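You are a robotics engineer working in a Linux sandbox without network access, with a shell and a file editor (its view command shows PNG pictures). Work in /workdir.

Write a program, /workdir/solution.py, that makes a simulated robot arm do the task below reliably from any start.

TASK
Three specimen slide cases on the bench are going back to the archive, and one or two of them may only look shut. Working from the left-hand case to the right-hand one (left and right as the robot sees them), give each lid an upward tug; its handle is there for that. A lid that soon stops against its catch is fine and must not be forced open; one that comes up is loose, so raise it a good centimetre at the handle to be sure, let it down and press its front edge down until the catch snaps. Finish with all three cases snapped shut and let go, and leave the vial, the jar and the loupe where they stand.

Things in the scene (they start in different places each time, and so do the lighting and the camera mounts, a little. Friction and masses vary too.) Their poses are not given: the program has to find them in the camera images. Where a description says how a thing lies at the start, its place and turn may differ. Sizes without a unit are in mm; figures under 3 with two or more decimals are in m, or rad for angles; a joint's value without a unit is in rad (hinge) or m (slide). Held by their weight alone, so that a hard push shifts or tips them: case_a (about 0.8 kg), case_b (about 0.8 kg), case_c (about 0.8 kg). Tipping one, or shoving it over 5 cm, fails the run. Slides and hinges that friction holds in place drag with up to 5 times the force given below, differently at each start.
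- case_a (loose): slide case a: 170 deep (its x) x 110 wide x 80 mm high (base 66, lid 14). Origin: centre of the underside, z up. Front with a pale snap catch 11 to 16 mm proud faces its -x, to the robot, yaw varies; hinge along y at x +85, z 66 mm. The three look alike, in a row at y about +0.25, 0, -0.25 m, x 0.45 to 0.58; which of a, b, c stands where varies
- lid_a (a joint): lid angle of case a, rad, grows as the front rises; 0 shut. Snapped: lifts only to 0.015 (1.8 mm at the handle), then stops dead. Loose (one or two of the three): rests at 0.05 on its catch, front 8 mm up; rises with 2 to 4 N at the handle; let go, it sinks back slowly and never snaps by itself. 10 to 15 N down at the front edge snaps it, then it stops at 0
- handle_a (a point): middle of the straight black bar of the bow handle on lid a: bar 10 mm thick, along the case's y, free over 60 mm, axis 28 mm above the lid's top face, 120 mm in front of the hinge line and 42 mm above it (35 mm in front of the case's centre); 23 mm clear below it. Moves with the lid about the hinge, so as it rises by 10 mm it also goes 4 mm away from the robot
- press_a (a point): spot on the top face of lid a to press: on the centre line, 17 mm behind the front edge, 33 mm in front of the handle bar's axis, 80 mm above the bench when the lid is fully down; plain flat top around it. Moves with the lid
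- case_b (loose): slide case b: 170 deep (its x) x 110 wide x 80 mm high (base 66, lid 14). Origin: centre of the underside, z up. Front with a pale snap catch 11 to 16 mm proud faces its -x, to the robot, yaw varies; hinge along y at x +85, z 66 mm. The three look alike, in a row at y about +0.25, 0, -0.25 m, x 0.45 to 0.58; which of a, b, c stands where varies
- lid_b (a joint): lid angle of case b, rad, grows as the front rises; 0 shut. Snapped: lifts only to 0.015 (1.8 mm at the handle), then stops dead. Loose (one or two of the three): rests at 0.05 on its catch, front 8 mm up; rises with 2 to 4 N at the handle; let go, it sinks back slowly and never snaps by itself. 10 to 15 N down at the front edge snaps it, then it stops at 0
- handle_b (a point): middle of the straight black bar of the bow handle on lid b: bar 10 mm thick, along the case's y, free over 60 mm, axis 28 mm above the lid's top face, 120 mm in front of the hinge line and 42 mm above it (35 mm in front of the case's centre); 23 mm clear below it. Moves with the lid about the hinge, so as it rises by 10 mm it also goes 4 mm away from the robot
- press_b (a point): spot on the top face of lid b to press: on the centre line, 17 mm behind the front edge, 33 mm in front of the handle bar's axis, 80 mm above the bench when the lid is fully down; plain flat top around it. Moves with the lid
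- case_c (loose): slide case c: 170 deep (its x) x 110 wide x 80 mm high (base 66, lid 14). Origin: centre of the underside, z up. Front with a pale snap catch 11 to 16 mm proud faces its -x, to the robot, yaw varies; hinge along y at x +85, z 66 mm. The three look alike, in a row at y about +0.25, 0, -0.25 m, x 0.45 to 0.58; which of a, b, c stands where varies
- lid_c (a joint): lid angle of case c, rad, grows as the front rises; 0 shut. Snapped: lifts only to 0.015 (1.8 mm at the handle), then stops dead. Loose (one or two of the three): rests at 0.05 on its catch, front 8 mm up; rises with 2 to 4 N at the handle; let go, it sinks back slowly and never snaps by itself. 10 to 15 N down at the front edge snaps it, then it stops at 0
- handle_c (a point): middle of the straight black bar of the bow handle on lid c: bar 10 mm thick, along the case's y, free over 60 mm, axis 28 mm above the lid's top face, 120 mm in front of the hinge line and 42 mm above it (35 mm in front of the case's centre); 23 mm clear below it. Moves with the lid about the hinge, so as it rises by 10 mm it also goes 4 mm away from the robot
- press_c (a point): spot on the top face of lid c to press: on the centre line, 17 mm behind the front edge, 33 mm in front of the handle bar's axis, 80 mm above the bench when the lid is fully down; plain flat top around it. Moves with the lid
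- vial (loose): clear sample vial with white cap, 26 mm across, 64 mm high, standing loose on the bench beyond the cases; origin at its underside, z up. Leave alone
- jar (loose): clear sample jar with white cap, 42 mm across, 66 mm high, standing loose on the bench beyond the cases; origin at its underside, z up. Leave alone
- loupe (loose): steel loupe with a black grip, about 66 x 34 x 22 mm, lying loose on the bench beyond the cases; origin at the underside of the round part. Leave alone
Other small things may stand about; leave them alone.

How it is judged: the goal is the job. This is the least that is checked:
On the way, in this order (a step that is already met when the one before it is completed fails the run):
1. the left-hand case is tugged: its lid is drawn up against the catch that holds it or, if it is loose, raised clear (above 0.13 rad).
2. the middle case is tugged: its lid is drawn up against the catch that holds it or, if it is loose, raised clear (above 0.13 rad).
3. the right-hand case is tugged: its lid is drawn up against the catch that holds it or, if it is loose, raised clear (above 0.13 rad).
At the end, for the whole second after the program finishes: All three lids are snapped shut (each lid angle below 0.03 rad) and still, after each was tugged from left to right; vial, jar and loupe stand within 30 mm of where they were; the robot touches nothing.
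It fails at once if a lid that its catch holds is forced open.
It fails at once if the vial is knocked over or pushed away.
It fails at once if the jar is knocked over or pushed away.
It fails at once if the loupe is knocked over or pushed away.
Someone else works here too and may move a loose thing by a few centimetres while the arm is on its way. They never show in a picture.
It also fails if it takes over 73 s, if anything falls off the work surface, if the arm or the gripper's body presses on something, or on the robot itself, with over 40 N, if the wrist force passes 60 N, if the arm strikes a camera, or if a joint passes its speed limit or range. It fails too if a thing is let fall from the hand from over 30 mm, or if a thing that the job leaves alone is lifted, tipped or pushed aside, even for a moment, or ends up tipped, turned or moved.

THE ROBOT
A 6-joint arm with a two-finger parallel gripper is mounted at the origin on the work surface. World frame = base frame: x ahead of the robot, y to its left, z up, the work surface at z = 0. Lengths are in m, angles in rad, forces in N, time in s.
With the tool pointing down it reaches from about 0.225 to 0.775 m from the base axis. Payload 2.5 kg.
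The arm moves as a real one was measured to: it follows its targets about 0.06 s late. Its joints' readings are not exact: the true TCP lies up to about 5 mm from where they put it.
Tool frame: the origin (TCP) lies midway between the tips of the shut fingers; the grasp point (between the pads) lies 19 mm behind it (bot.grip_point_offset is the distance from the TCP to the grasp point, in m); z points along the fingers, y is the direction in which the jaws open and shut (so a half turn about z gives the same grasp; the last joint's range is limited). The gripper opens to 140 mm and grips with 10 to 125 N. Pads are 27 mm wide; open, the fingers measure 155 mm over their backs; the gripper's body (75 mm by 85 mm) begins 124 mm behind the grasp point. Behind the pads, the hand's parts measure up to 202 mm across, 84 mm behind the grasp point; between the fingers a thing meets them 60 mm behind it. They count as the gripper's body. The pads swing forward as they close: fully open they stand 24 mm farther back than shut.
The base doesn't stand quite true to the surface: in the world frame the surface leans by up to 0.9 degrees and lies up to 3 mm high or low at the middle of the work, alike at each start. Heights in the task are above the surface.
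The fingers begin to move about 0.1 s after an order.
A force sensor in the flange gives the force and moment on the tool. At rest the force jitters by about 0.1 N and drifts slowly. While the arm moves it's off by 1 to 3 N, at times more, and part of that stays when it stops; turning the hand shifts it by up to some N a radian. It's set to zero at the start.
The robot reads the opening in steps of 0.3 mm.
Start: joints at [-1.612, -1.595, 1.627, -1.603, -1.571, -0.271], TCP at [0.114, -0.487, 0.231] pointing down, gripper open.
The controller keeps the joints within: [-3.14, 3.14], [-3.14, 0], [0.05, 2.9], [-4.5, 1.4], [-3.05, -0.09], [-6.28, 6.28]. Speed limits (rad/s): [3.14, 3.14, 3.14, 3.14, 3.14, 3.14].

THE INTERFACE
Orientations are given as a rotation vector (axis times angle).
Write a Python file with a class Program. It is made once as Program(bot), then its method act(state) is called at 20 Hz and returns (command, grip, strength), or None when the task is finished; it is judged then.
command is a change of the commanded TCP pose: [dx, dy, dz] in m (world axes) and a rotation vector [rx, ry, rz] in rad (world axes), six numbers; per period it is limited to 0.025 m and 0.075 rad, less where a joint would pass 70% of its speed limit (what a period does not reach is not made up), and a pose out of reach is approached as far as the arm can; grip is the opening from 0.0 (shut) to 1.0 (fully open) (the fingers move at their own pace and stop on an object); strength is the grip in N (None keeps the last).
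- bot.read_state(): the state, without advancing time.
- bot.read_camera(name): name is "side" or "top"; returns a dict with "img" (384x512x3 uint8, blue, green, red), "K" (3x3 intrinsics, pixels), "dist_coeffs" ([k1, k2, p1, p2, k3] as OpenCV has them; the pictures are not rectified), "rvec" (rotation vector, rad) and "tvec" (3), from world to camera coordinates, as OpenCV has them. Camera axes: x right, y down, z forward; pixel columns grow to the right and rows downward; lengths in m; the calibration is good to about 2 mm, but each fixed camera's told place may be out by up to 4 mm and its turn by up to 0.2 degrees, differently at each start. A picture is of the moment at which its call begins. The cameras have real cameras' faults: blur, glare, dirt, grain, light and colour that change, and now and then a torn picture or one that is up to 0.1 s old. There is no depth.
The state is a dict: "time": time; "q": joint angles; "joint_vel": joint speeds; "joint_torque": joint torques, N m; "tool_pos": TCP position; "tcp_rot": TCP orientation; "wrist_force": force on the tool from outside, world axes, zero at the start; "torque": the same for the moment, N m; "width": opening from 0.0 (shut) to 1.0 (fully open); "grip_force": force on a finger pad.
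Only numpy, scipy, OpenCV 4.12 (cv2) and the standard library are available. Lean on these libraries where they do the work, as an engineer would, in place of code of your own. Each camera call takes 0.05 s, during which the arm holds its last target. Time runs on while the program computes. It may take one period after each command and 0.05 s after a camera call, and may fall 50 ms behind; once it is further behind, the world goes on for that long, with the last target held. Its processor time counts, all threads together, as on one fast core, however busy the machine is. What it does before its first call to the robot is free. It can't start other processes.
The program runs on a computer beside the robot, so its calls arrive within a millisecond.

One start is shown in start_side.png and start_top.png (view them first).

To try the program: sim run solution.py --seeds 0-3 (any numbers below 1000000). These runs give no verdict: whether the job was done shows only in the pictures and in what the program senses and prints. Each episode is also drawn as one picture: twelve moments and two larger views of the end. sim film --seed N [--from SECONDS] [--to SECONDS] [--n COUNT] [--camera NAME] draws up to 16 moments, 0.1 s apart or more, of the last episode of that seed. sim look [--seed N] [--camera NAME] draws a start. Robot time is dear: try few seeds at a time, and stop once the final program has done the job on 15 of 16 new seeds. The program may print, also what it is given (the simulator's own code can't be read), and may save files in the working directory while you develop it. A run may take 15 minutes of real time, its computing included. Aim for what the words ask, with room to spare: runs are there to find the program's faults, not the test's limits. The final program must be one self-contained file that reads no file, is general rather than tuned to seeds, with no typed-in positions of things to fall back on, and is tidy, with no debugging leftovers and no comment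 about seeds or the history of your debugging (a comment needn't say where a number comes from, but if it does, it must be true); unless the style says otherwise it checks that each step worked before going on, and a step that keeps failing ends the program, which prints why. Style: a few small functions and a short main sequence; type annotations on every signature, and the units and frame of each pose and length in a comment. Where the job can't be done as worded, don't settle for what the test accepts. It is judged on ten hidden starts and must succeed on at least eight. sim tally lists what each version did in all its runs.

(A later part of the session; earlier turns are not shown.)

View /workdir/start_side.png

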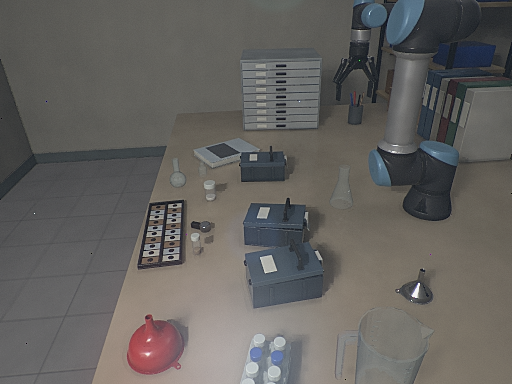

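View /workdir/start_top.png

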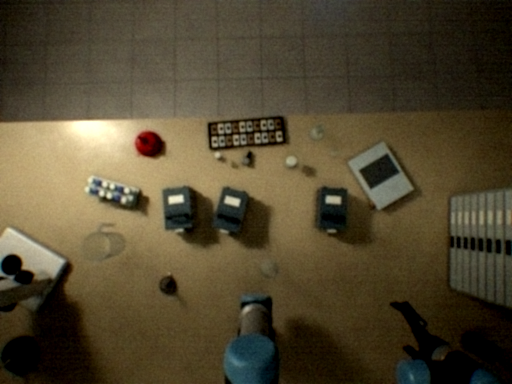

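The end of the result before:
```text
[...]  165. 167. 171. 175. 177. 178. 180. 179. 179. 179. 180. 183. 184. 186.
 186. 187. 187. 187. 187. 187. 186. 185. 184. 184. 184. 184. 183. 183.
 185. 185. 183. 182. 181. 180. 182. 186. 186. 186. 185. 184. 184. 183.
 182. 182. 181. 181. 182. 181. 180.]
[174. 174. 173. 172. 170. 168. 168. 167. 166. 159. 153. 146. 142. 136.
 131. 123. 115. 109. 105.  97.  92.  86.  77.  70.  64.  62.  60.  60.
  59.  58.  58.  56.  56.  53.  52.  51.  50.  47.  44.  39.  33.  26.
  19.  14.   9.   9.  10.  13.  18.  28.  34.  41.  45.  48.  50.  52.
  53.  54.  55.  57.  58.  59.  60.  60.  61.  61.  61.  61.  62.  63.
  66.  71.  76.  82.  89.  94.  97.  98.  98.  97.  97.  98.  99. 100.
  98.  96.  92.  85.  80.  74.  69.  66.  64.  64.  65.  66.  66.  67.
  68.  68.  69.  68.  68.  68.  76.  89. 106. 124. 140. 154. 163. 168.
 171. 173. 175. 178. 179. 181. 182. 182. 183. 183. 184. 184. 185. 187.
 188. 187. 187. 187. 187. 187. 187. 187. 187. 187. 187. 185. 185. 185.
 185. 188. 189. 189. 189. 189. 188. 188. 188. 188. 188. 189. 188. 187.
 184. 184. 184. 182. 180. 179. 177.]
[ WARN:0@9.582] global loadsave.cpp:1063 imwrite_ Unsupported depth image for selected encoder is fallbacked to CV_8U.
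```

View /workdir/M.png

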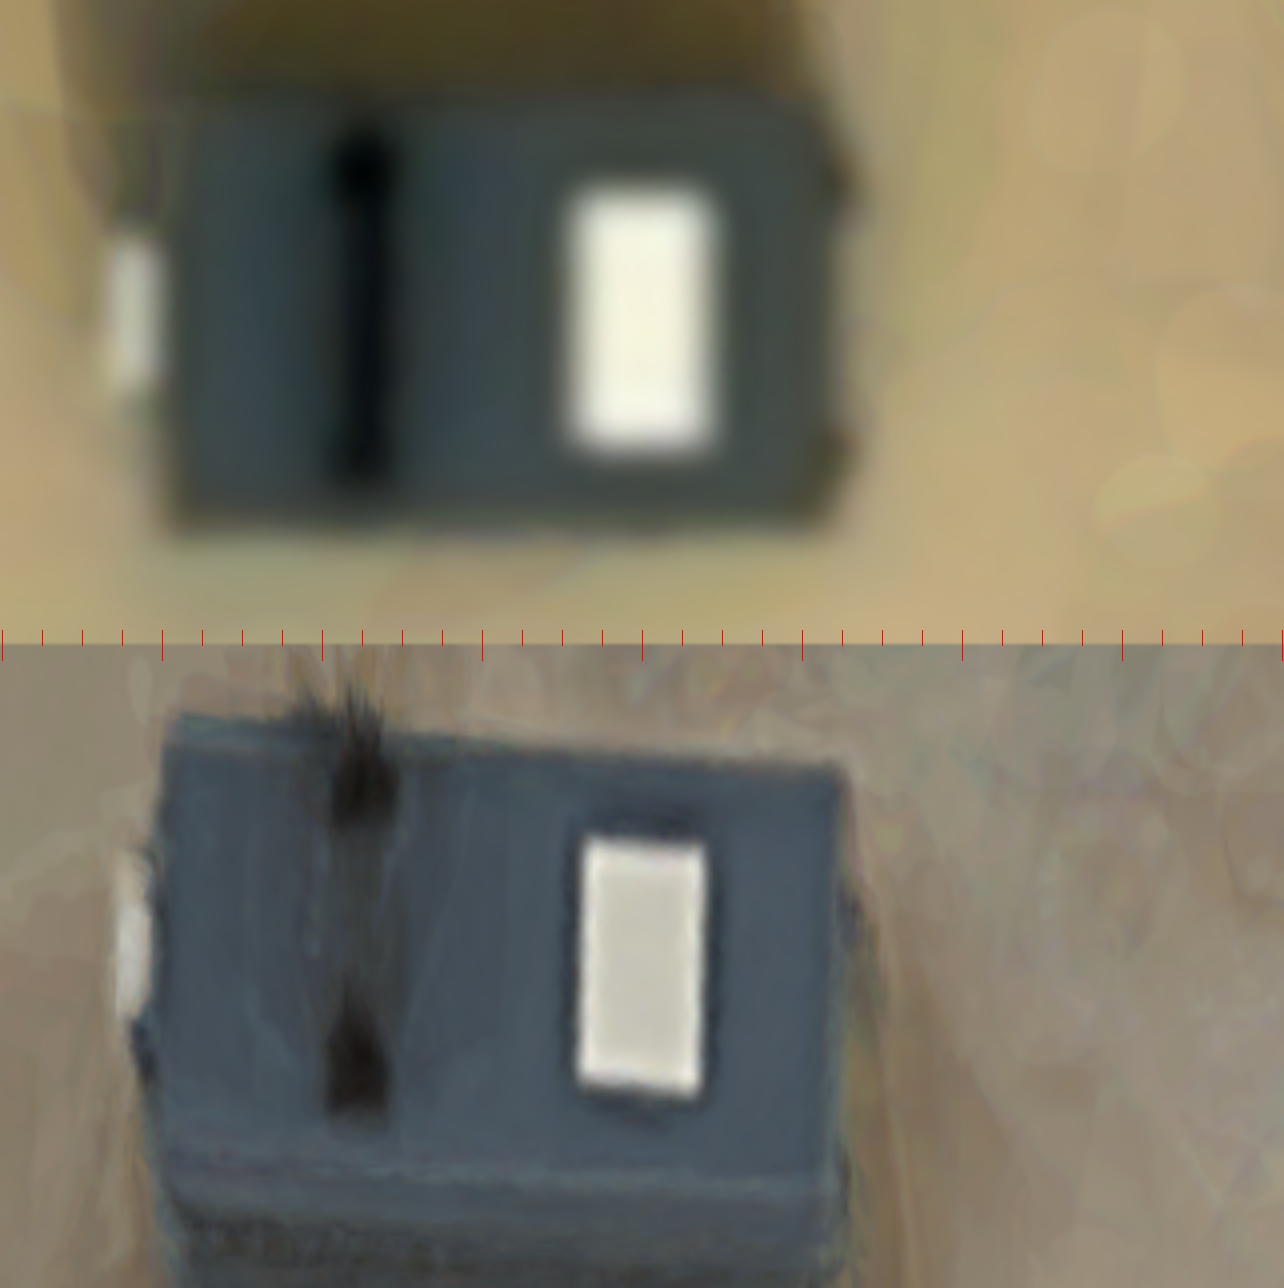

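```bash
cd /workdir; cat > base.py <<'E'
from collections.abc import Callable, Generator
from typing import Any
import cv2
import numpy as np
from scipy.spatial.transform import Rotation

Vec = np.ndarray
DT=.05
def shoot(bot,name,count=3):
    frames=[bot.read_camera(name) for _ in range(count)]
    return {**frames[0],"img":np.median([f["img"][...,1:].mean(2) for f in frames],0).astype(np.float32)}
def offset(pose,d):
    return pose[:3]+Rotation.from_euler("z",pose[3]).apply(d)
def rectify(shot,pose,half,res):
    u,v=np.meshgrid(*[np.arange(-round(h/res),round(h/res)+1)*res for h in half])
    P=offset(pose,np.c_[u.ravel(),v.ravel(),0*u.ravel()])
    px=cv2.projectPoints(P,shot['rvec'],shot['tvec'],shot['K'],shot['dist_coeffs'])[0]
    return cv2.remap(shot['img'],px.reshape(*u.shape,2).astype(np.float32),None,cv2.INTER_CUBIC),P.reshape(*u.shape,3)
def measure(shot,pose):
    for _ in range(2):
        w,P=rectify(shot,pose,(.034,.044),.001)
        lab=cv2.connectedComponents((w>np.mean(np.percentile(w,[25,85]))).astype(np.uint8))[1]
        pts=P[lab==lab[44,34]]
        if len(pts)<10: return None
        var,ax=np.linalg.eigh(np.cov(pts[:,:2].T))
        pose=np.r_[pts.mean(0),np.arctan(ax[1,0]/ax[0,0])]
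    return pose if np.all(abs(np.sqrt(12*var)-[.031,.061])<[.005,.008]) else None
def labels(shot,pose,half):
    g,P=rectify(shot,pose,half,.004)
    t=np.pad(np.ones((15,7),np.float32),((4,4),(6,6)))
    m=cv2.matchTemplate(g,t,cv2.TM_CCOEFF_NORMED);out=[]
    while True:
        _,s,_,(i,j)=cv2.minMaxLoc(m)
        if s<.5:return out
        cv2.circle(m,(i,j),15,0,-1)
        p=measure(shot,np.r_[P[j+11,i+9],pose[3]])
        if p is not None: out.append(p)
def eye(s): return -cv2.Rodrigues(s['rvec'])[0].T@s['tvec']
def tri(top,a,side,b):
    A=np.c_[a[:3]-eye(top),eye(side)-b[:3]]
    t=np.linalg.lstsq(A,b[:3]-a[:3],rcond=None)[0]
    return np.r_[(a[:3]+t[0]*A[:,0]+b[:3]-t[1]*A[:,1])/2,a[3]]
class Base:
    def __init__(s,bot):
        s.bot=bot;s.st=bot.read_state();s.log=[];s.tag=0
        y=Rotation.from_rotvec(s.st['tcp_rot']).apply([0,1,0])
        s.cmd=np.r_[s.st['tool_pos'],np.arctan(y[1]/y[0])];s.grip=.33;s.g=s.main()
    def act(s,st):
        s.st=st;s.log.append(np.r_[st['time'],s.tag,s.cmd[:3],st['tool_pos'],st['wrist_force'],st['width'],st['grip_force'],st['torque']])
        r=next(s.g,None)
        if r is None: np.save('/workdir/d/log_%s.npy'%s.id,s.log)
        return r
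    def step(s,p):
        d=p-s.cmd;s.cmd=p.copy()
        yield np.r_[d[:3],0,0,d[3]],s.grip,10.
    def wait(s,t):
        for _ in range(round(t/DT)): yield from s.step(s.cmd)
    def move(s,p,v=.25):
        a=s.cmd.copy();T=max(np.linalg.norm((p-a)[:3])/v,abs(p[3]-a[3])/.8,.4);n=int(np.ceil(T/DT))
        for k in range(1,n+1): yield from s.step(a+(p-a)*(1-np.cos(np.pi*k/n))/2)
def at(p,x,z): return np.r_[offset(p,[x,0,z]),p[3]]
E
cat base.py > e1.py; cat >> e1.py <<'E'
class Program(Base):
    def main(s):
        top=shoot(s.bot,'top',5);side=shoot(s.bot,'side')
        s.id='%d'%abs(top['tvec'][0]*1e5);print(s.id)
        C=sorted(labels(top,np.array([.55,0,.08,0]),(.22,.5)),key=lambda p:-p[1])
        C=[tri(top,c,side,labels(side,c,(.07,.08))[0]) for c in C];print(np.round(C,4),s.bot.read_state()['time'])
        yield from s.move(at(C[2],-.07,.15))
        for i,c in enumerate(C):
            s.tag=0
            yield from s.move(at(c,-.07,.09));yield from s.move(at(c,-.07,.055))
            sh=shoot(s.bot,'side');print(np.round(labels(sh,c,(.1,.11))-c,4));cv2.imwrite(f'/workdir/d/h{s.id}_{i}.png',np.hstack([sh['img'],shoot(s.bot,'top')['img']]).astype(np.uint8))
            yield from s.move(at(c,-.07,.016),.06);yield from s.wait(.2)
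            s.tag=10*i+1;yield from s.wait(.3);s.grip=0;yield from s.wait(1.5)
            s.tag=10*i+2;p=s.cmd.copy()
            for a in np.linspace(0,.055,50):
                yield from s.step(at(p,.12*(1-np.cos(a))+.044*np.sin(a),.12*np.sin(a)))
            yield from s.wait(.6)
            yield from s.move(p,.01);yield from s.wait(.3)
            s.tag=10*i+3;s.grip=.33;yield from s.wait(.8);s.tag=0
            yield from s.move(at(c,-.07,.055));s.grip=0;yield from s.move(at(c,-.103,.055));yield from s.wait(.3)
            yield from s.move(at(c,-.103,.018),.06);yield from s.wait(.3);s.tag=10*i+4;f=s.st['wrist_force'][2]
            while s.st['wrist_force'][2]-f<20 and s.cmd[2]>c[2]-.015: yield from s.step(s.cmd-[0,0,.0004,0])
            yield from s.wait(.4);s.tag=0
            yield from s.move(at(c,-.103,.09));s.grip=.33
E
sim run e1.py --seeds 0-1; ls d pics
cat > pl.py <<'E'
import numpy as np,sys,cv2
def plot(t,ys,lo,hi,w=620,h=300,step=2):
    im=np.full((h,w,3),255,np.uint8);Y=lambda y:(h-(y-lo)/(hi-lo)*h);X=(t-t[0])/(t[-1]-t[0])*w
    for g in range(lo,hi,step):cv2.line(im,(0,int(Y(g))),(w,int(Y(g))),(220,)*3);cv2.putText(im,str(g),(0,int(Y(g))),0,.35,0)
    for g in np.arange(0,t[-1]-t[0],.5):x=int(g/(t[-1]-t[0])*w);cv2.line(im,(x,0),(x,h),(230,)*3)
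    for y,c in zip(ys,[(0,0,255),(0,160,0),(255,0,0),(0,0,0),(200,0,200),(0,160,220)]):cv2.polylines(im,[np.c_[X,Y(y)].astype(np.int32)],0,c,1,16)
    return im
if __name__=='__main__':
  R=[]
  for f in sys.argv[1:]:
    L=np.load(f);a=[];b=[]
    for i in range(3):
        l=L[(L[:,1]>10*i)&(L[:,1]<10*i+4)];F=l[:,8:11]-l[:4,8:11].mean(0)
        a.append(plot(l[:,0],[*F.T,(l[:,7]-l[0,7])*1e3,l[:,11]*140,l[:,12]],-8,16,h=400))
        l=L[L[:,1]==10*i+4];F=l[:,8:11]-l[:2,8:11].mean(0)
        b.append(plot(l[:,0],[*F.T,(l[:,7]-l[-1,7])*1e3],-5,45,step=5));print(l[-1,5:8])
    R+=[np.hstack(a),np.hstack(b)]
  cv2.imwrite('P.png',np.vstack(R))
E
python3 pl.py d/log*
```

View /workdir/P.png

```text
seed 0: ran (46.55 s)
  peaks (forces smoothed over 0.04 s; joint_speed as a share of its limit): {'wrist_N': 23.79, 'joint_speed': 0.42}
  printed:
    2067
    [[ 0.5246  0.2133  0.083   0.019 ]
     [ 0.6196 -0.0202  0.0806  0.1143]
     [ 0.5569 -0.2791  0.0769 -0.3323]] 0.4
    [[-0.002   0.0002  0.      0.0311]]
    [[-0.0021  0.0006  0.     -0.0329]]
    [[-0.002   0.0004 -0.     -0.0505]]
seed 1: ran (49.95 s)
  peaks (forces smoothed over 0.04 s; joint_speed as a share of its limit): {'wrist_N': 23.92, 'joint_speed': 0.49}
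  printed:
    3
    [[ 0.5724  0.3628  0.0881 -0.233 ]
     [ 0.5907  0.1043  0.0865  0.449 ]
     [ 0.5546 -0.2873  0.079  -0.4182]] 0.4
    [[ 0.0018 -0.0003  0.     -0.0193]]
    [[ 0.0019 -0.0004  0.     -0.0162]]
    [[ 0.0015 -0.0004 -0.     -0.0229]]
seed 0 drawn, picture: /workdir/pics/film_10_0.png
seed 1 drawn, picture: /workdir/pics/film_10_1.png
2 run
d:
g88394378_880.pkl
g88394456_883.pkl
g88394493_879.pkl
g88394777_881.pkl
g88401093_3296.pkl
g88401306_3302.pkl
g88401314_3299.pkl
g88401624_3305.pkl
h2067_0.png
h2067_1.png
h2067_2.png
h3_0.png
h3_1.png
h3_2.png
log_2067.npy
log_3.npy

pics:
film_10_0.png
film_10_1.png
[0.42252331 0.21156267 0.08315234]
[ 0.51804769 -0.03222089  0.08685286]
[ 0.46020336 -0.24617462  0.08440775]
[0.47308345 0.38720902 0.08539997]
[0.49873441 0.05933887 0.08790268]
[ 0.46118967 -0.24609846  0.07771239]
```

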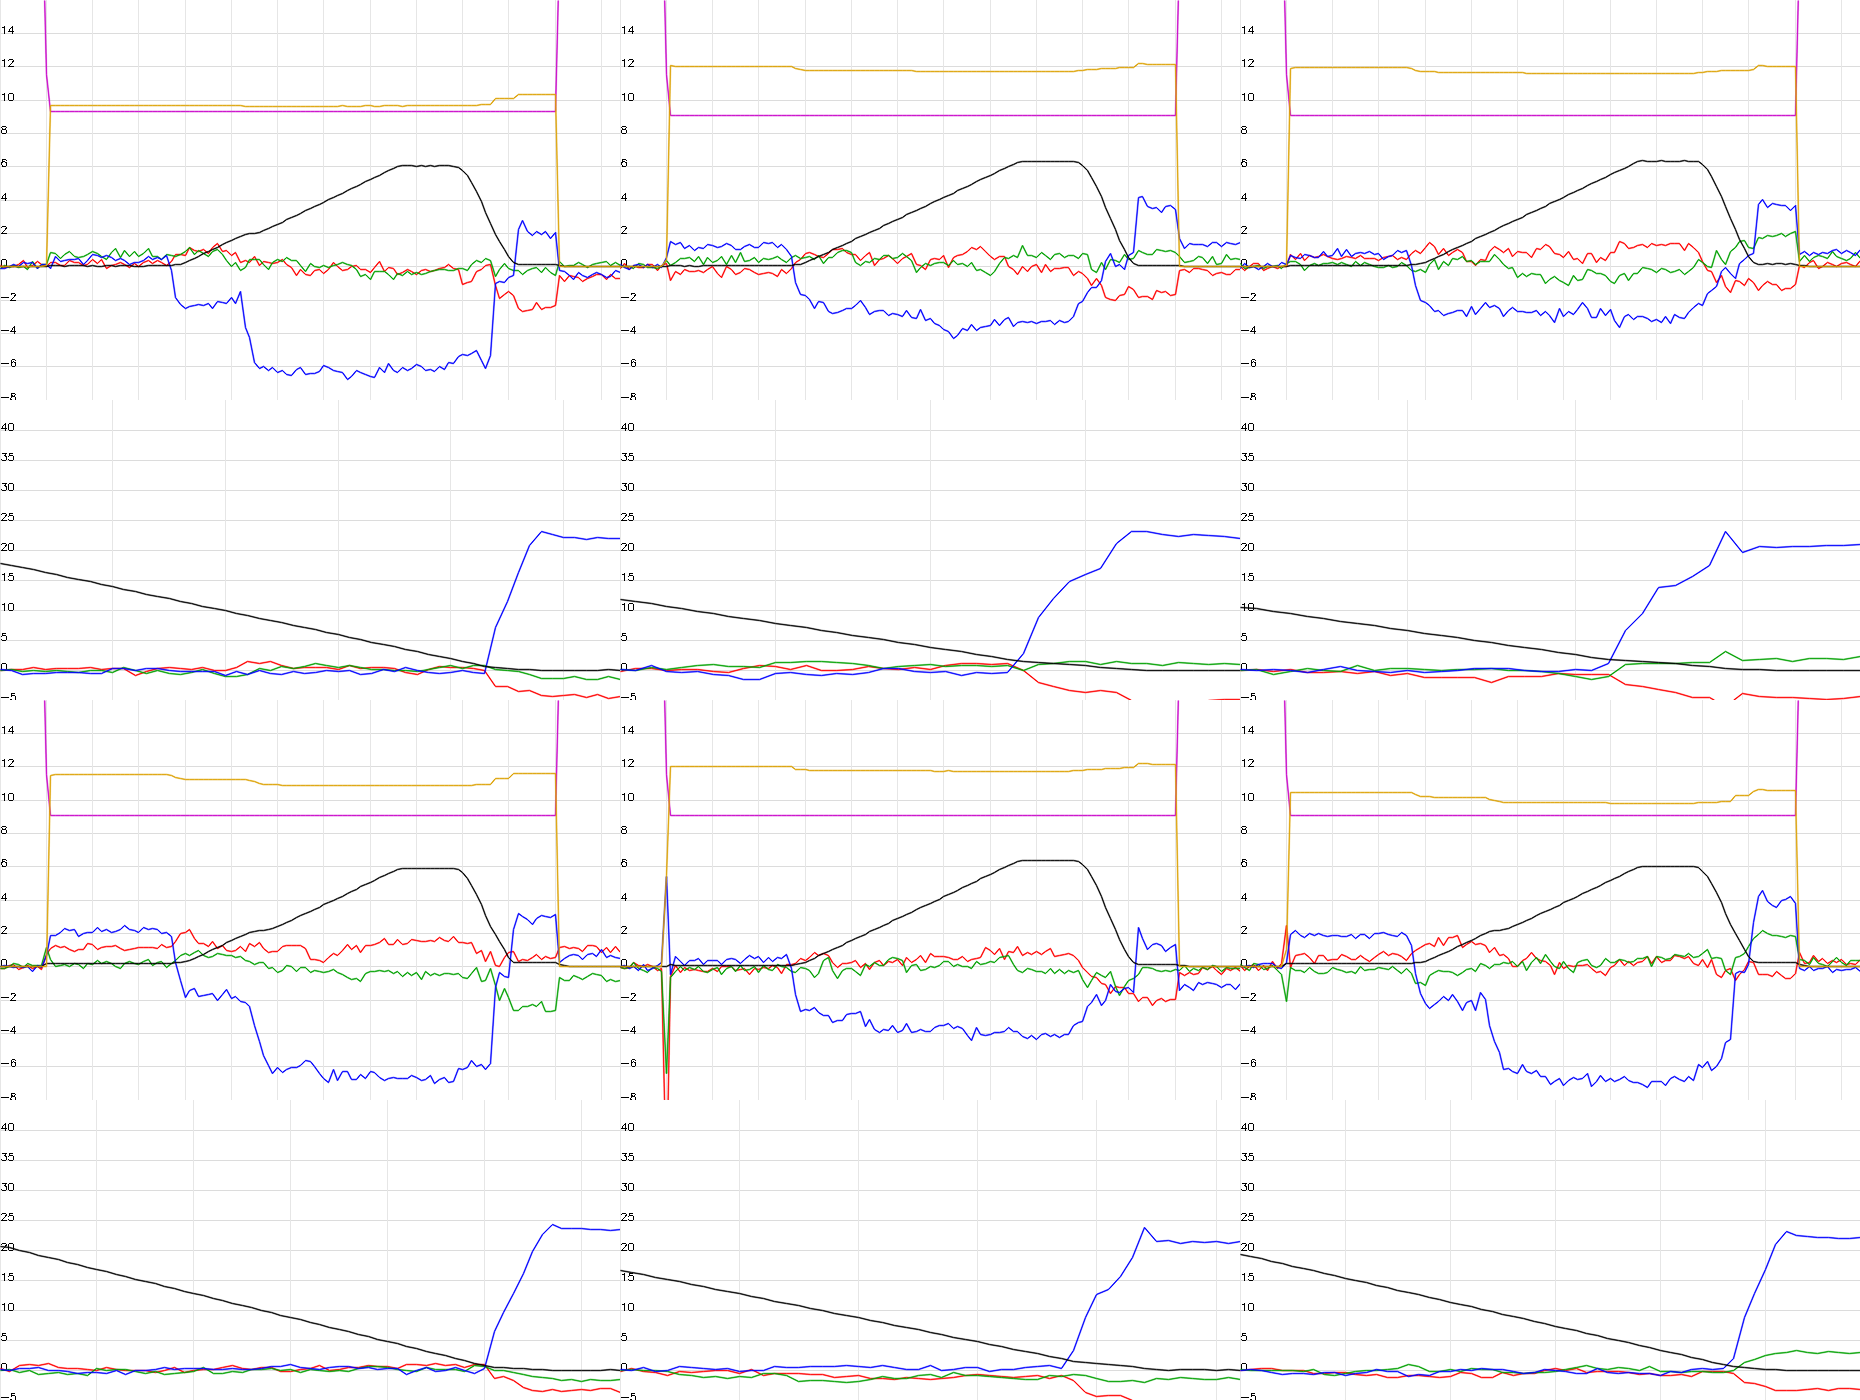

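View /workdir/pics/film_10_0.png

```bash
cd /workdir; python3 -c "
import numpy as np,cv2
np.set_printoptions(suppress=True,precision=2,linewidth=200)
L=np.load('d/log_2067.npy');l=L[L[:,1]==24][-20:];l[:,2:8]*=1e3;print(l)
cv2.imwrite('H.png',cv2.resize(np.vstack([cv2.imread(f'd/h2067_{i}.png') for i in range(3)]),None,fx=1.5,fy=1.5))"
```

View /workdir/H.png

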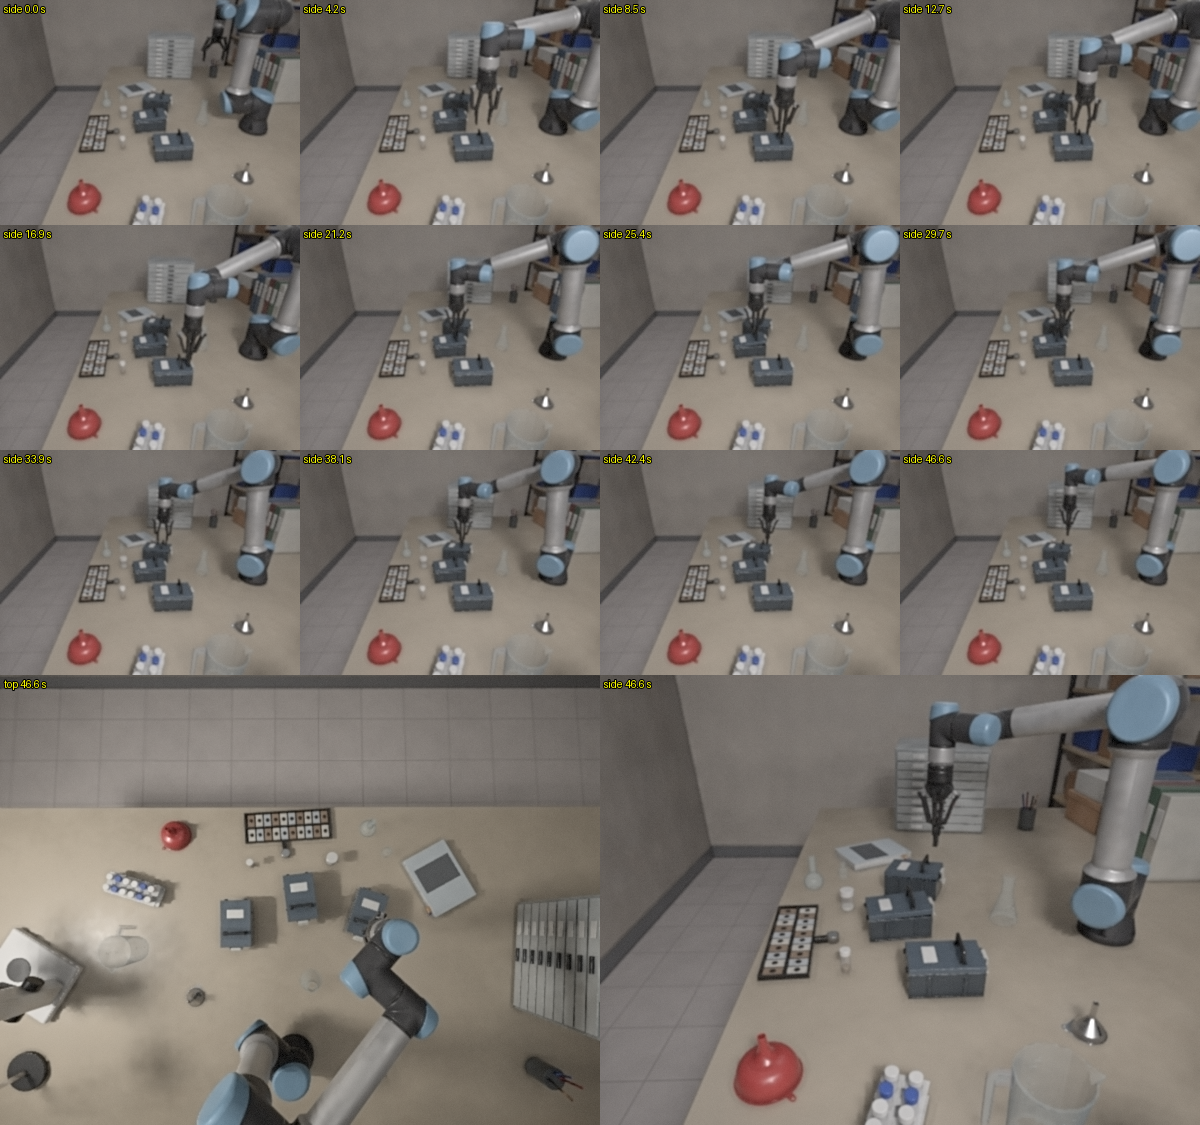

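```text
[[  43.9    24.    459.55 -245.48   87.3   459.55 -245.47   87.75    2.82   -1.43   -0.18    0.      0.     -0.06   -0.12    0.  ]
 [  43.95   24.    459.55 -245.48   86.9   459.55 -245.47   87.35    3.19   -1.77   -0.19    0.      0.     -0.07   -0.13    0.  ]
 [  44.     24.    459.55 -245.48   86.5   459.55 -245.47   86.95    3.12   -2.24    0.01    0.      0.     -0.08   -0.11    0.01]
 [  44.05   24.    459.55 -245.48   86.1   459.55 -245.48   86.56    3.1    -2.73   -0.03    0.      0.     -0.08   -0.12    0.  ]
 [  44.1    24.    459.55 -245.48   85.7   459.55 -245.47   86.16    3.04   -2.13    1.01    0.      0.66   -0.02   -0.04   -0.  ]
 [  44.15   24.    459.55 -245.48   85.3   459.59 -245.53   85.91    1.45   -0.22    6.62    0.      3.56    0.54    0.59   -0.  ]
 [  44.2    24.    459.55 -245.48   84.9   459.68 -245.62   85.76    1.06   -0.09    9.44    0.      4.8     0.5     0.69    0.  ]
 [  44.25   24.    459.55 -245.48   84.5   459.79 -245.74   85.6     0.62   -0.05   13.76    0.      6.98    0.67    0.93    0.02]
 [  44.3    24.    459.55 -245.48   84.1   459.91 -245.87   85.45   -0.01    0.03   14.15    0.      7.31    0.6     0.92    0.01]
 [  44.35   24.    459.55 -245.48   83.7   459.99 -245.94   85.23   -0.82    0.15   15.53    0.      8.19    0.64    1.      0.01]
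 [  44.4    24.    459.55 -245.48   83.3   460.03 -246.     84.96   -0.69    0.19   17.36    0.      8.68    0.64    1.05    0.02]
 [  44.45   24.    459.55 -245.48   82.9   460.1  -246.06   84.7    -2.33    2.05   23.05    0.     11.94    1.12    1.59    0.03]
 [  44.5    24.    459.55 -245.48   82.9   460.22 -246.17   84.57   -0.17    0.48   19.56    0.     10.04    0.69    1.11    0.03]
 [  44.55   24.    459.55 -245.48   82.9   460.2  -246.17   84.41   -0.51    0.63   20.63    0.     10.59    0.77    1.15    0.02]
 [  44.6    24.    459.55 -245.48   82.9   460.2  -246.17   84.4    -0.8     0.8    20.48    0.     10.5     0.76    1.17    0.03]
 [  44.65   24.    459.55 -245.48   82.9   460.2  -246.17   84.4    -0.73    0.38   20.53    0.     10.47    0.77    1.17    0.03]
 [  44.7    24.    459.55 -245.48   82.9   460.2  -246.17   84.4    -0.96    0.84   20.55    0.     10.46    0.76    1.15    0.03]
 [  44.75   24.    459.55 -245.48   82.9   460.19 -246.17   84.4    -1.13    0.89   20.69    0.     10.45    0.78    1.17    0.03]
 [  44.8    24.    459.55 -245.48   82.9   460.2  -246.18   84.4    -0.85    0.62   20.71    0.     10.45    0.77    1.16    0.03]
 [  44.85   24.    459.55 -245.48   82.9   460.2  -246.17   84.41   -0.63    1.1    20.87    0.     10.45    0.78    1.17    0.02]]
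```

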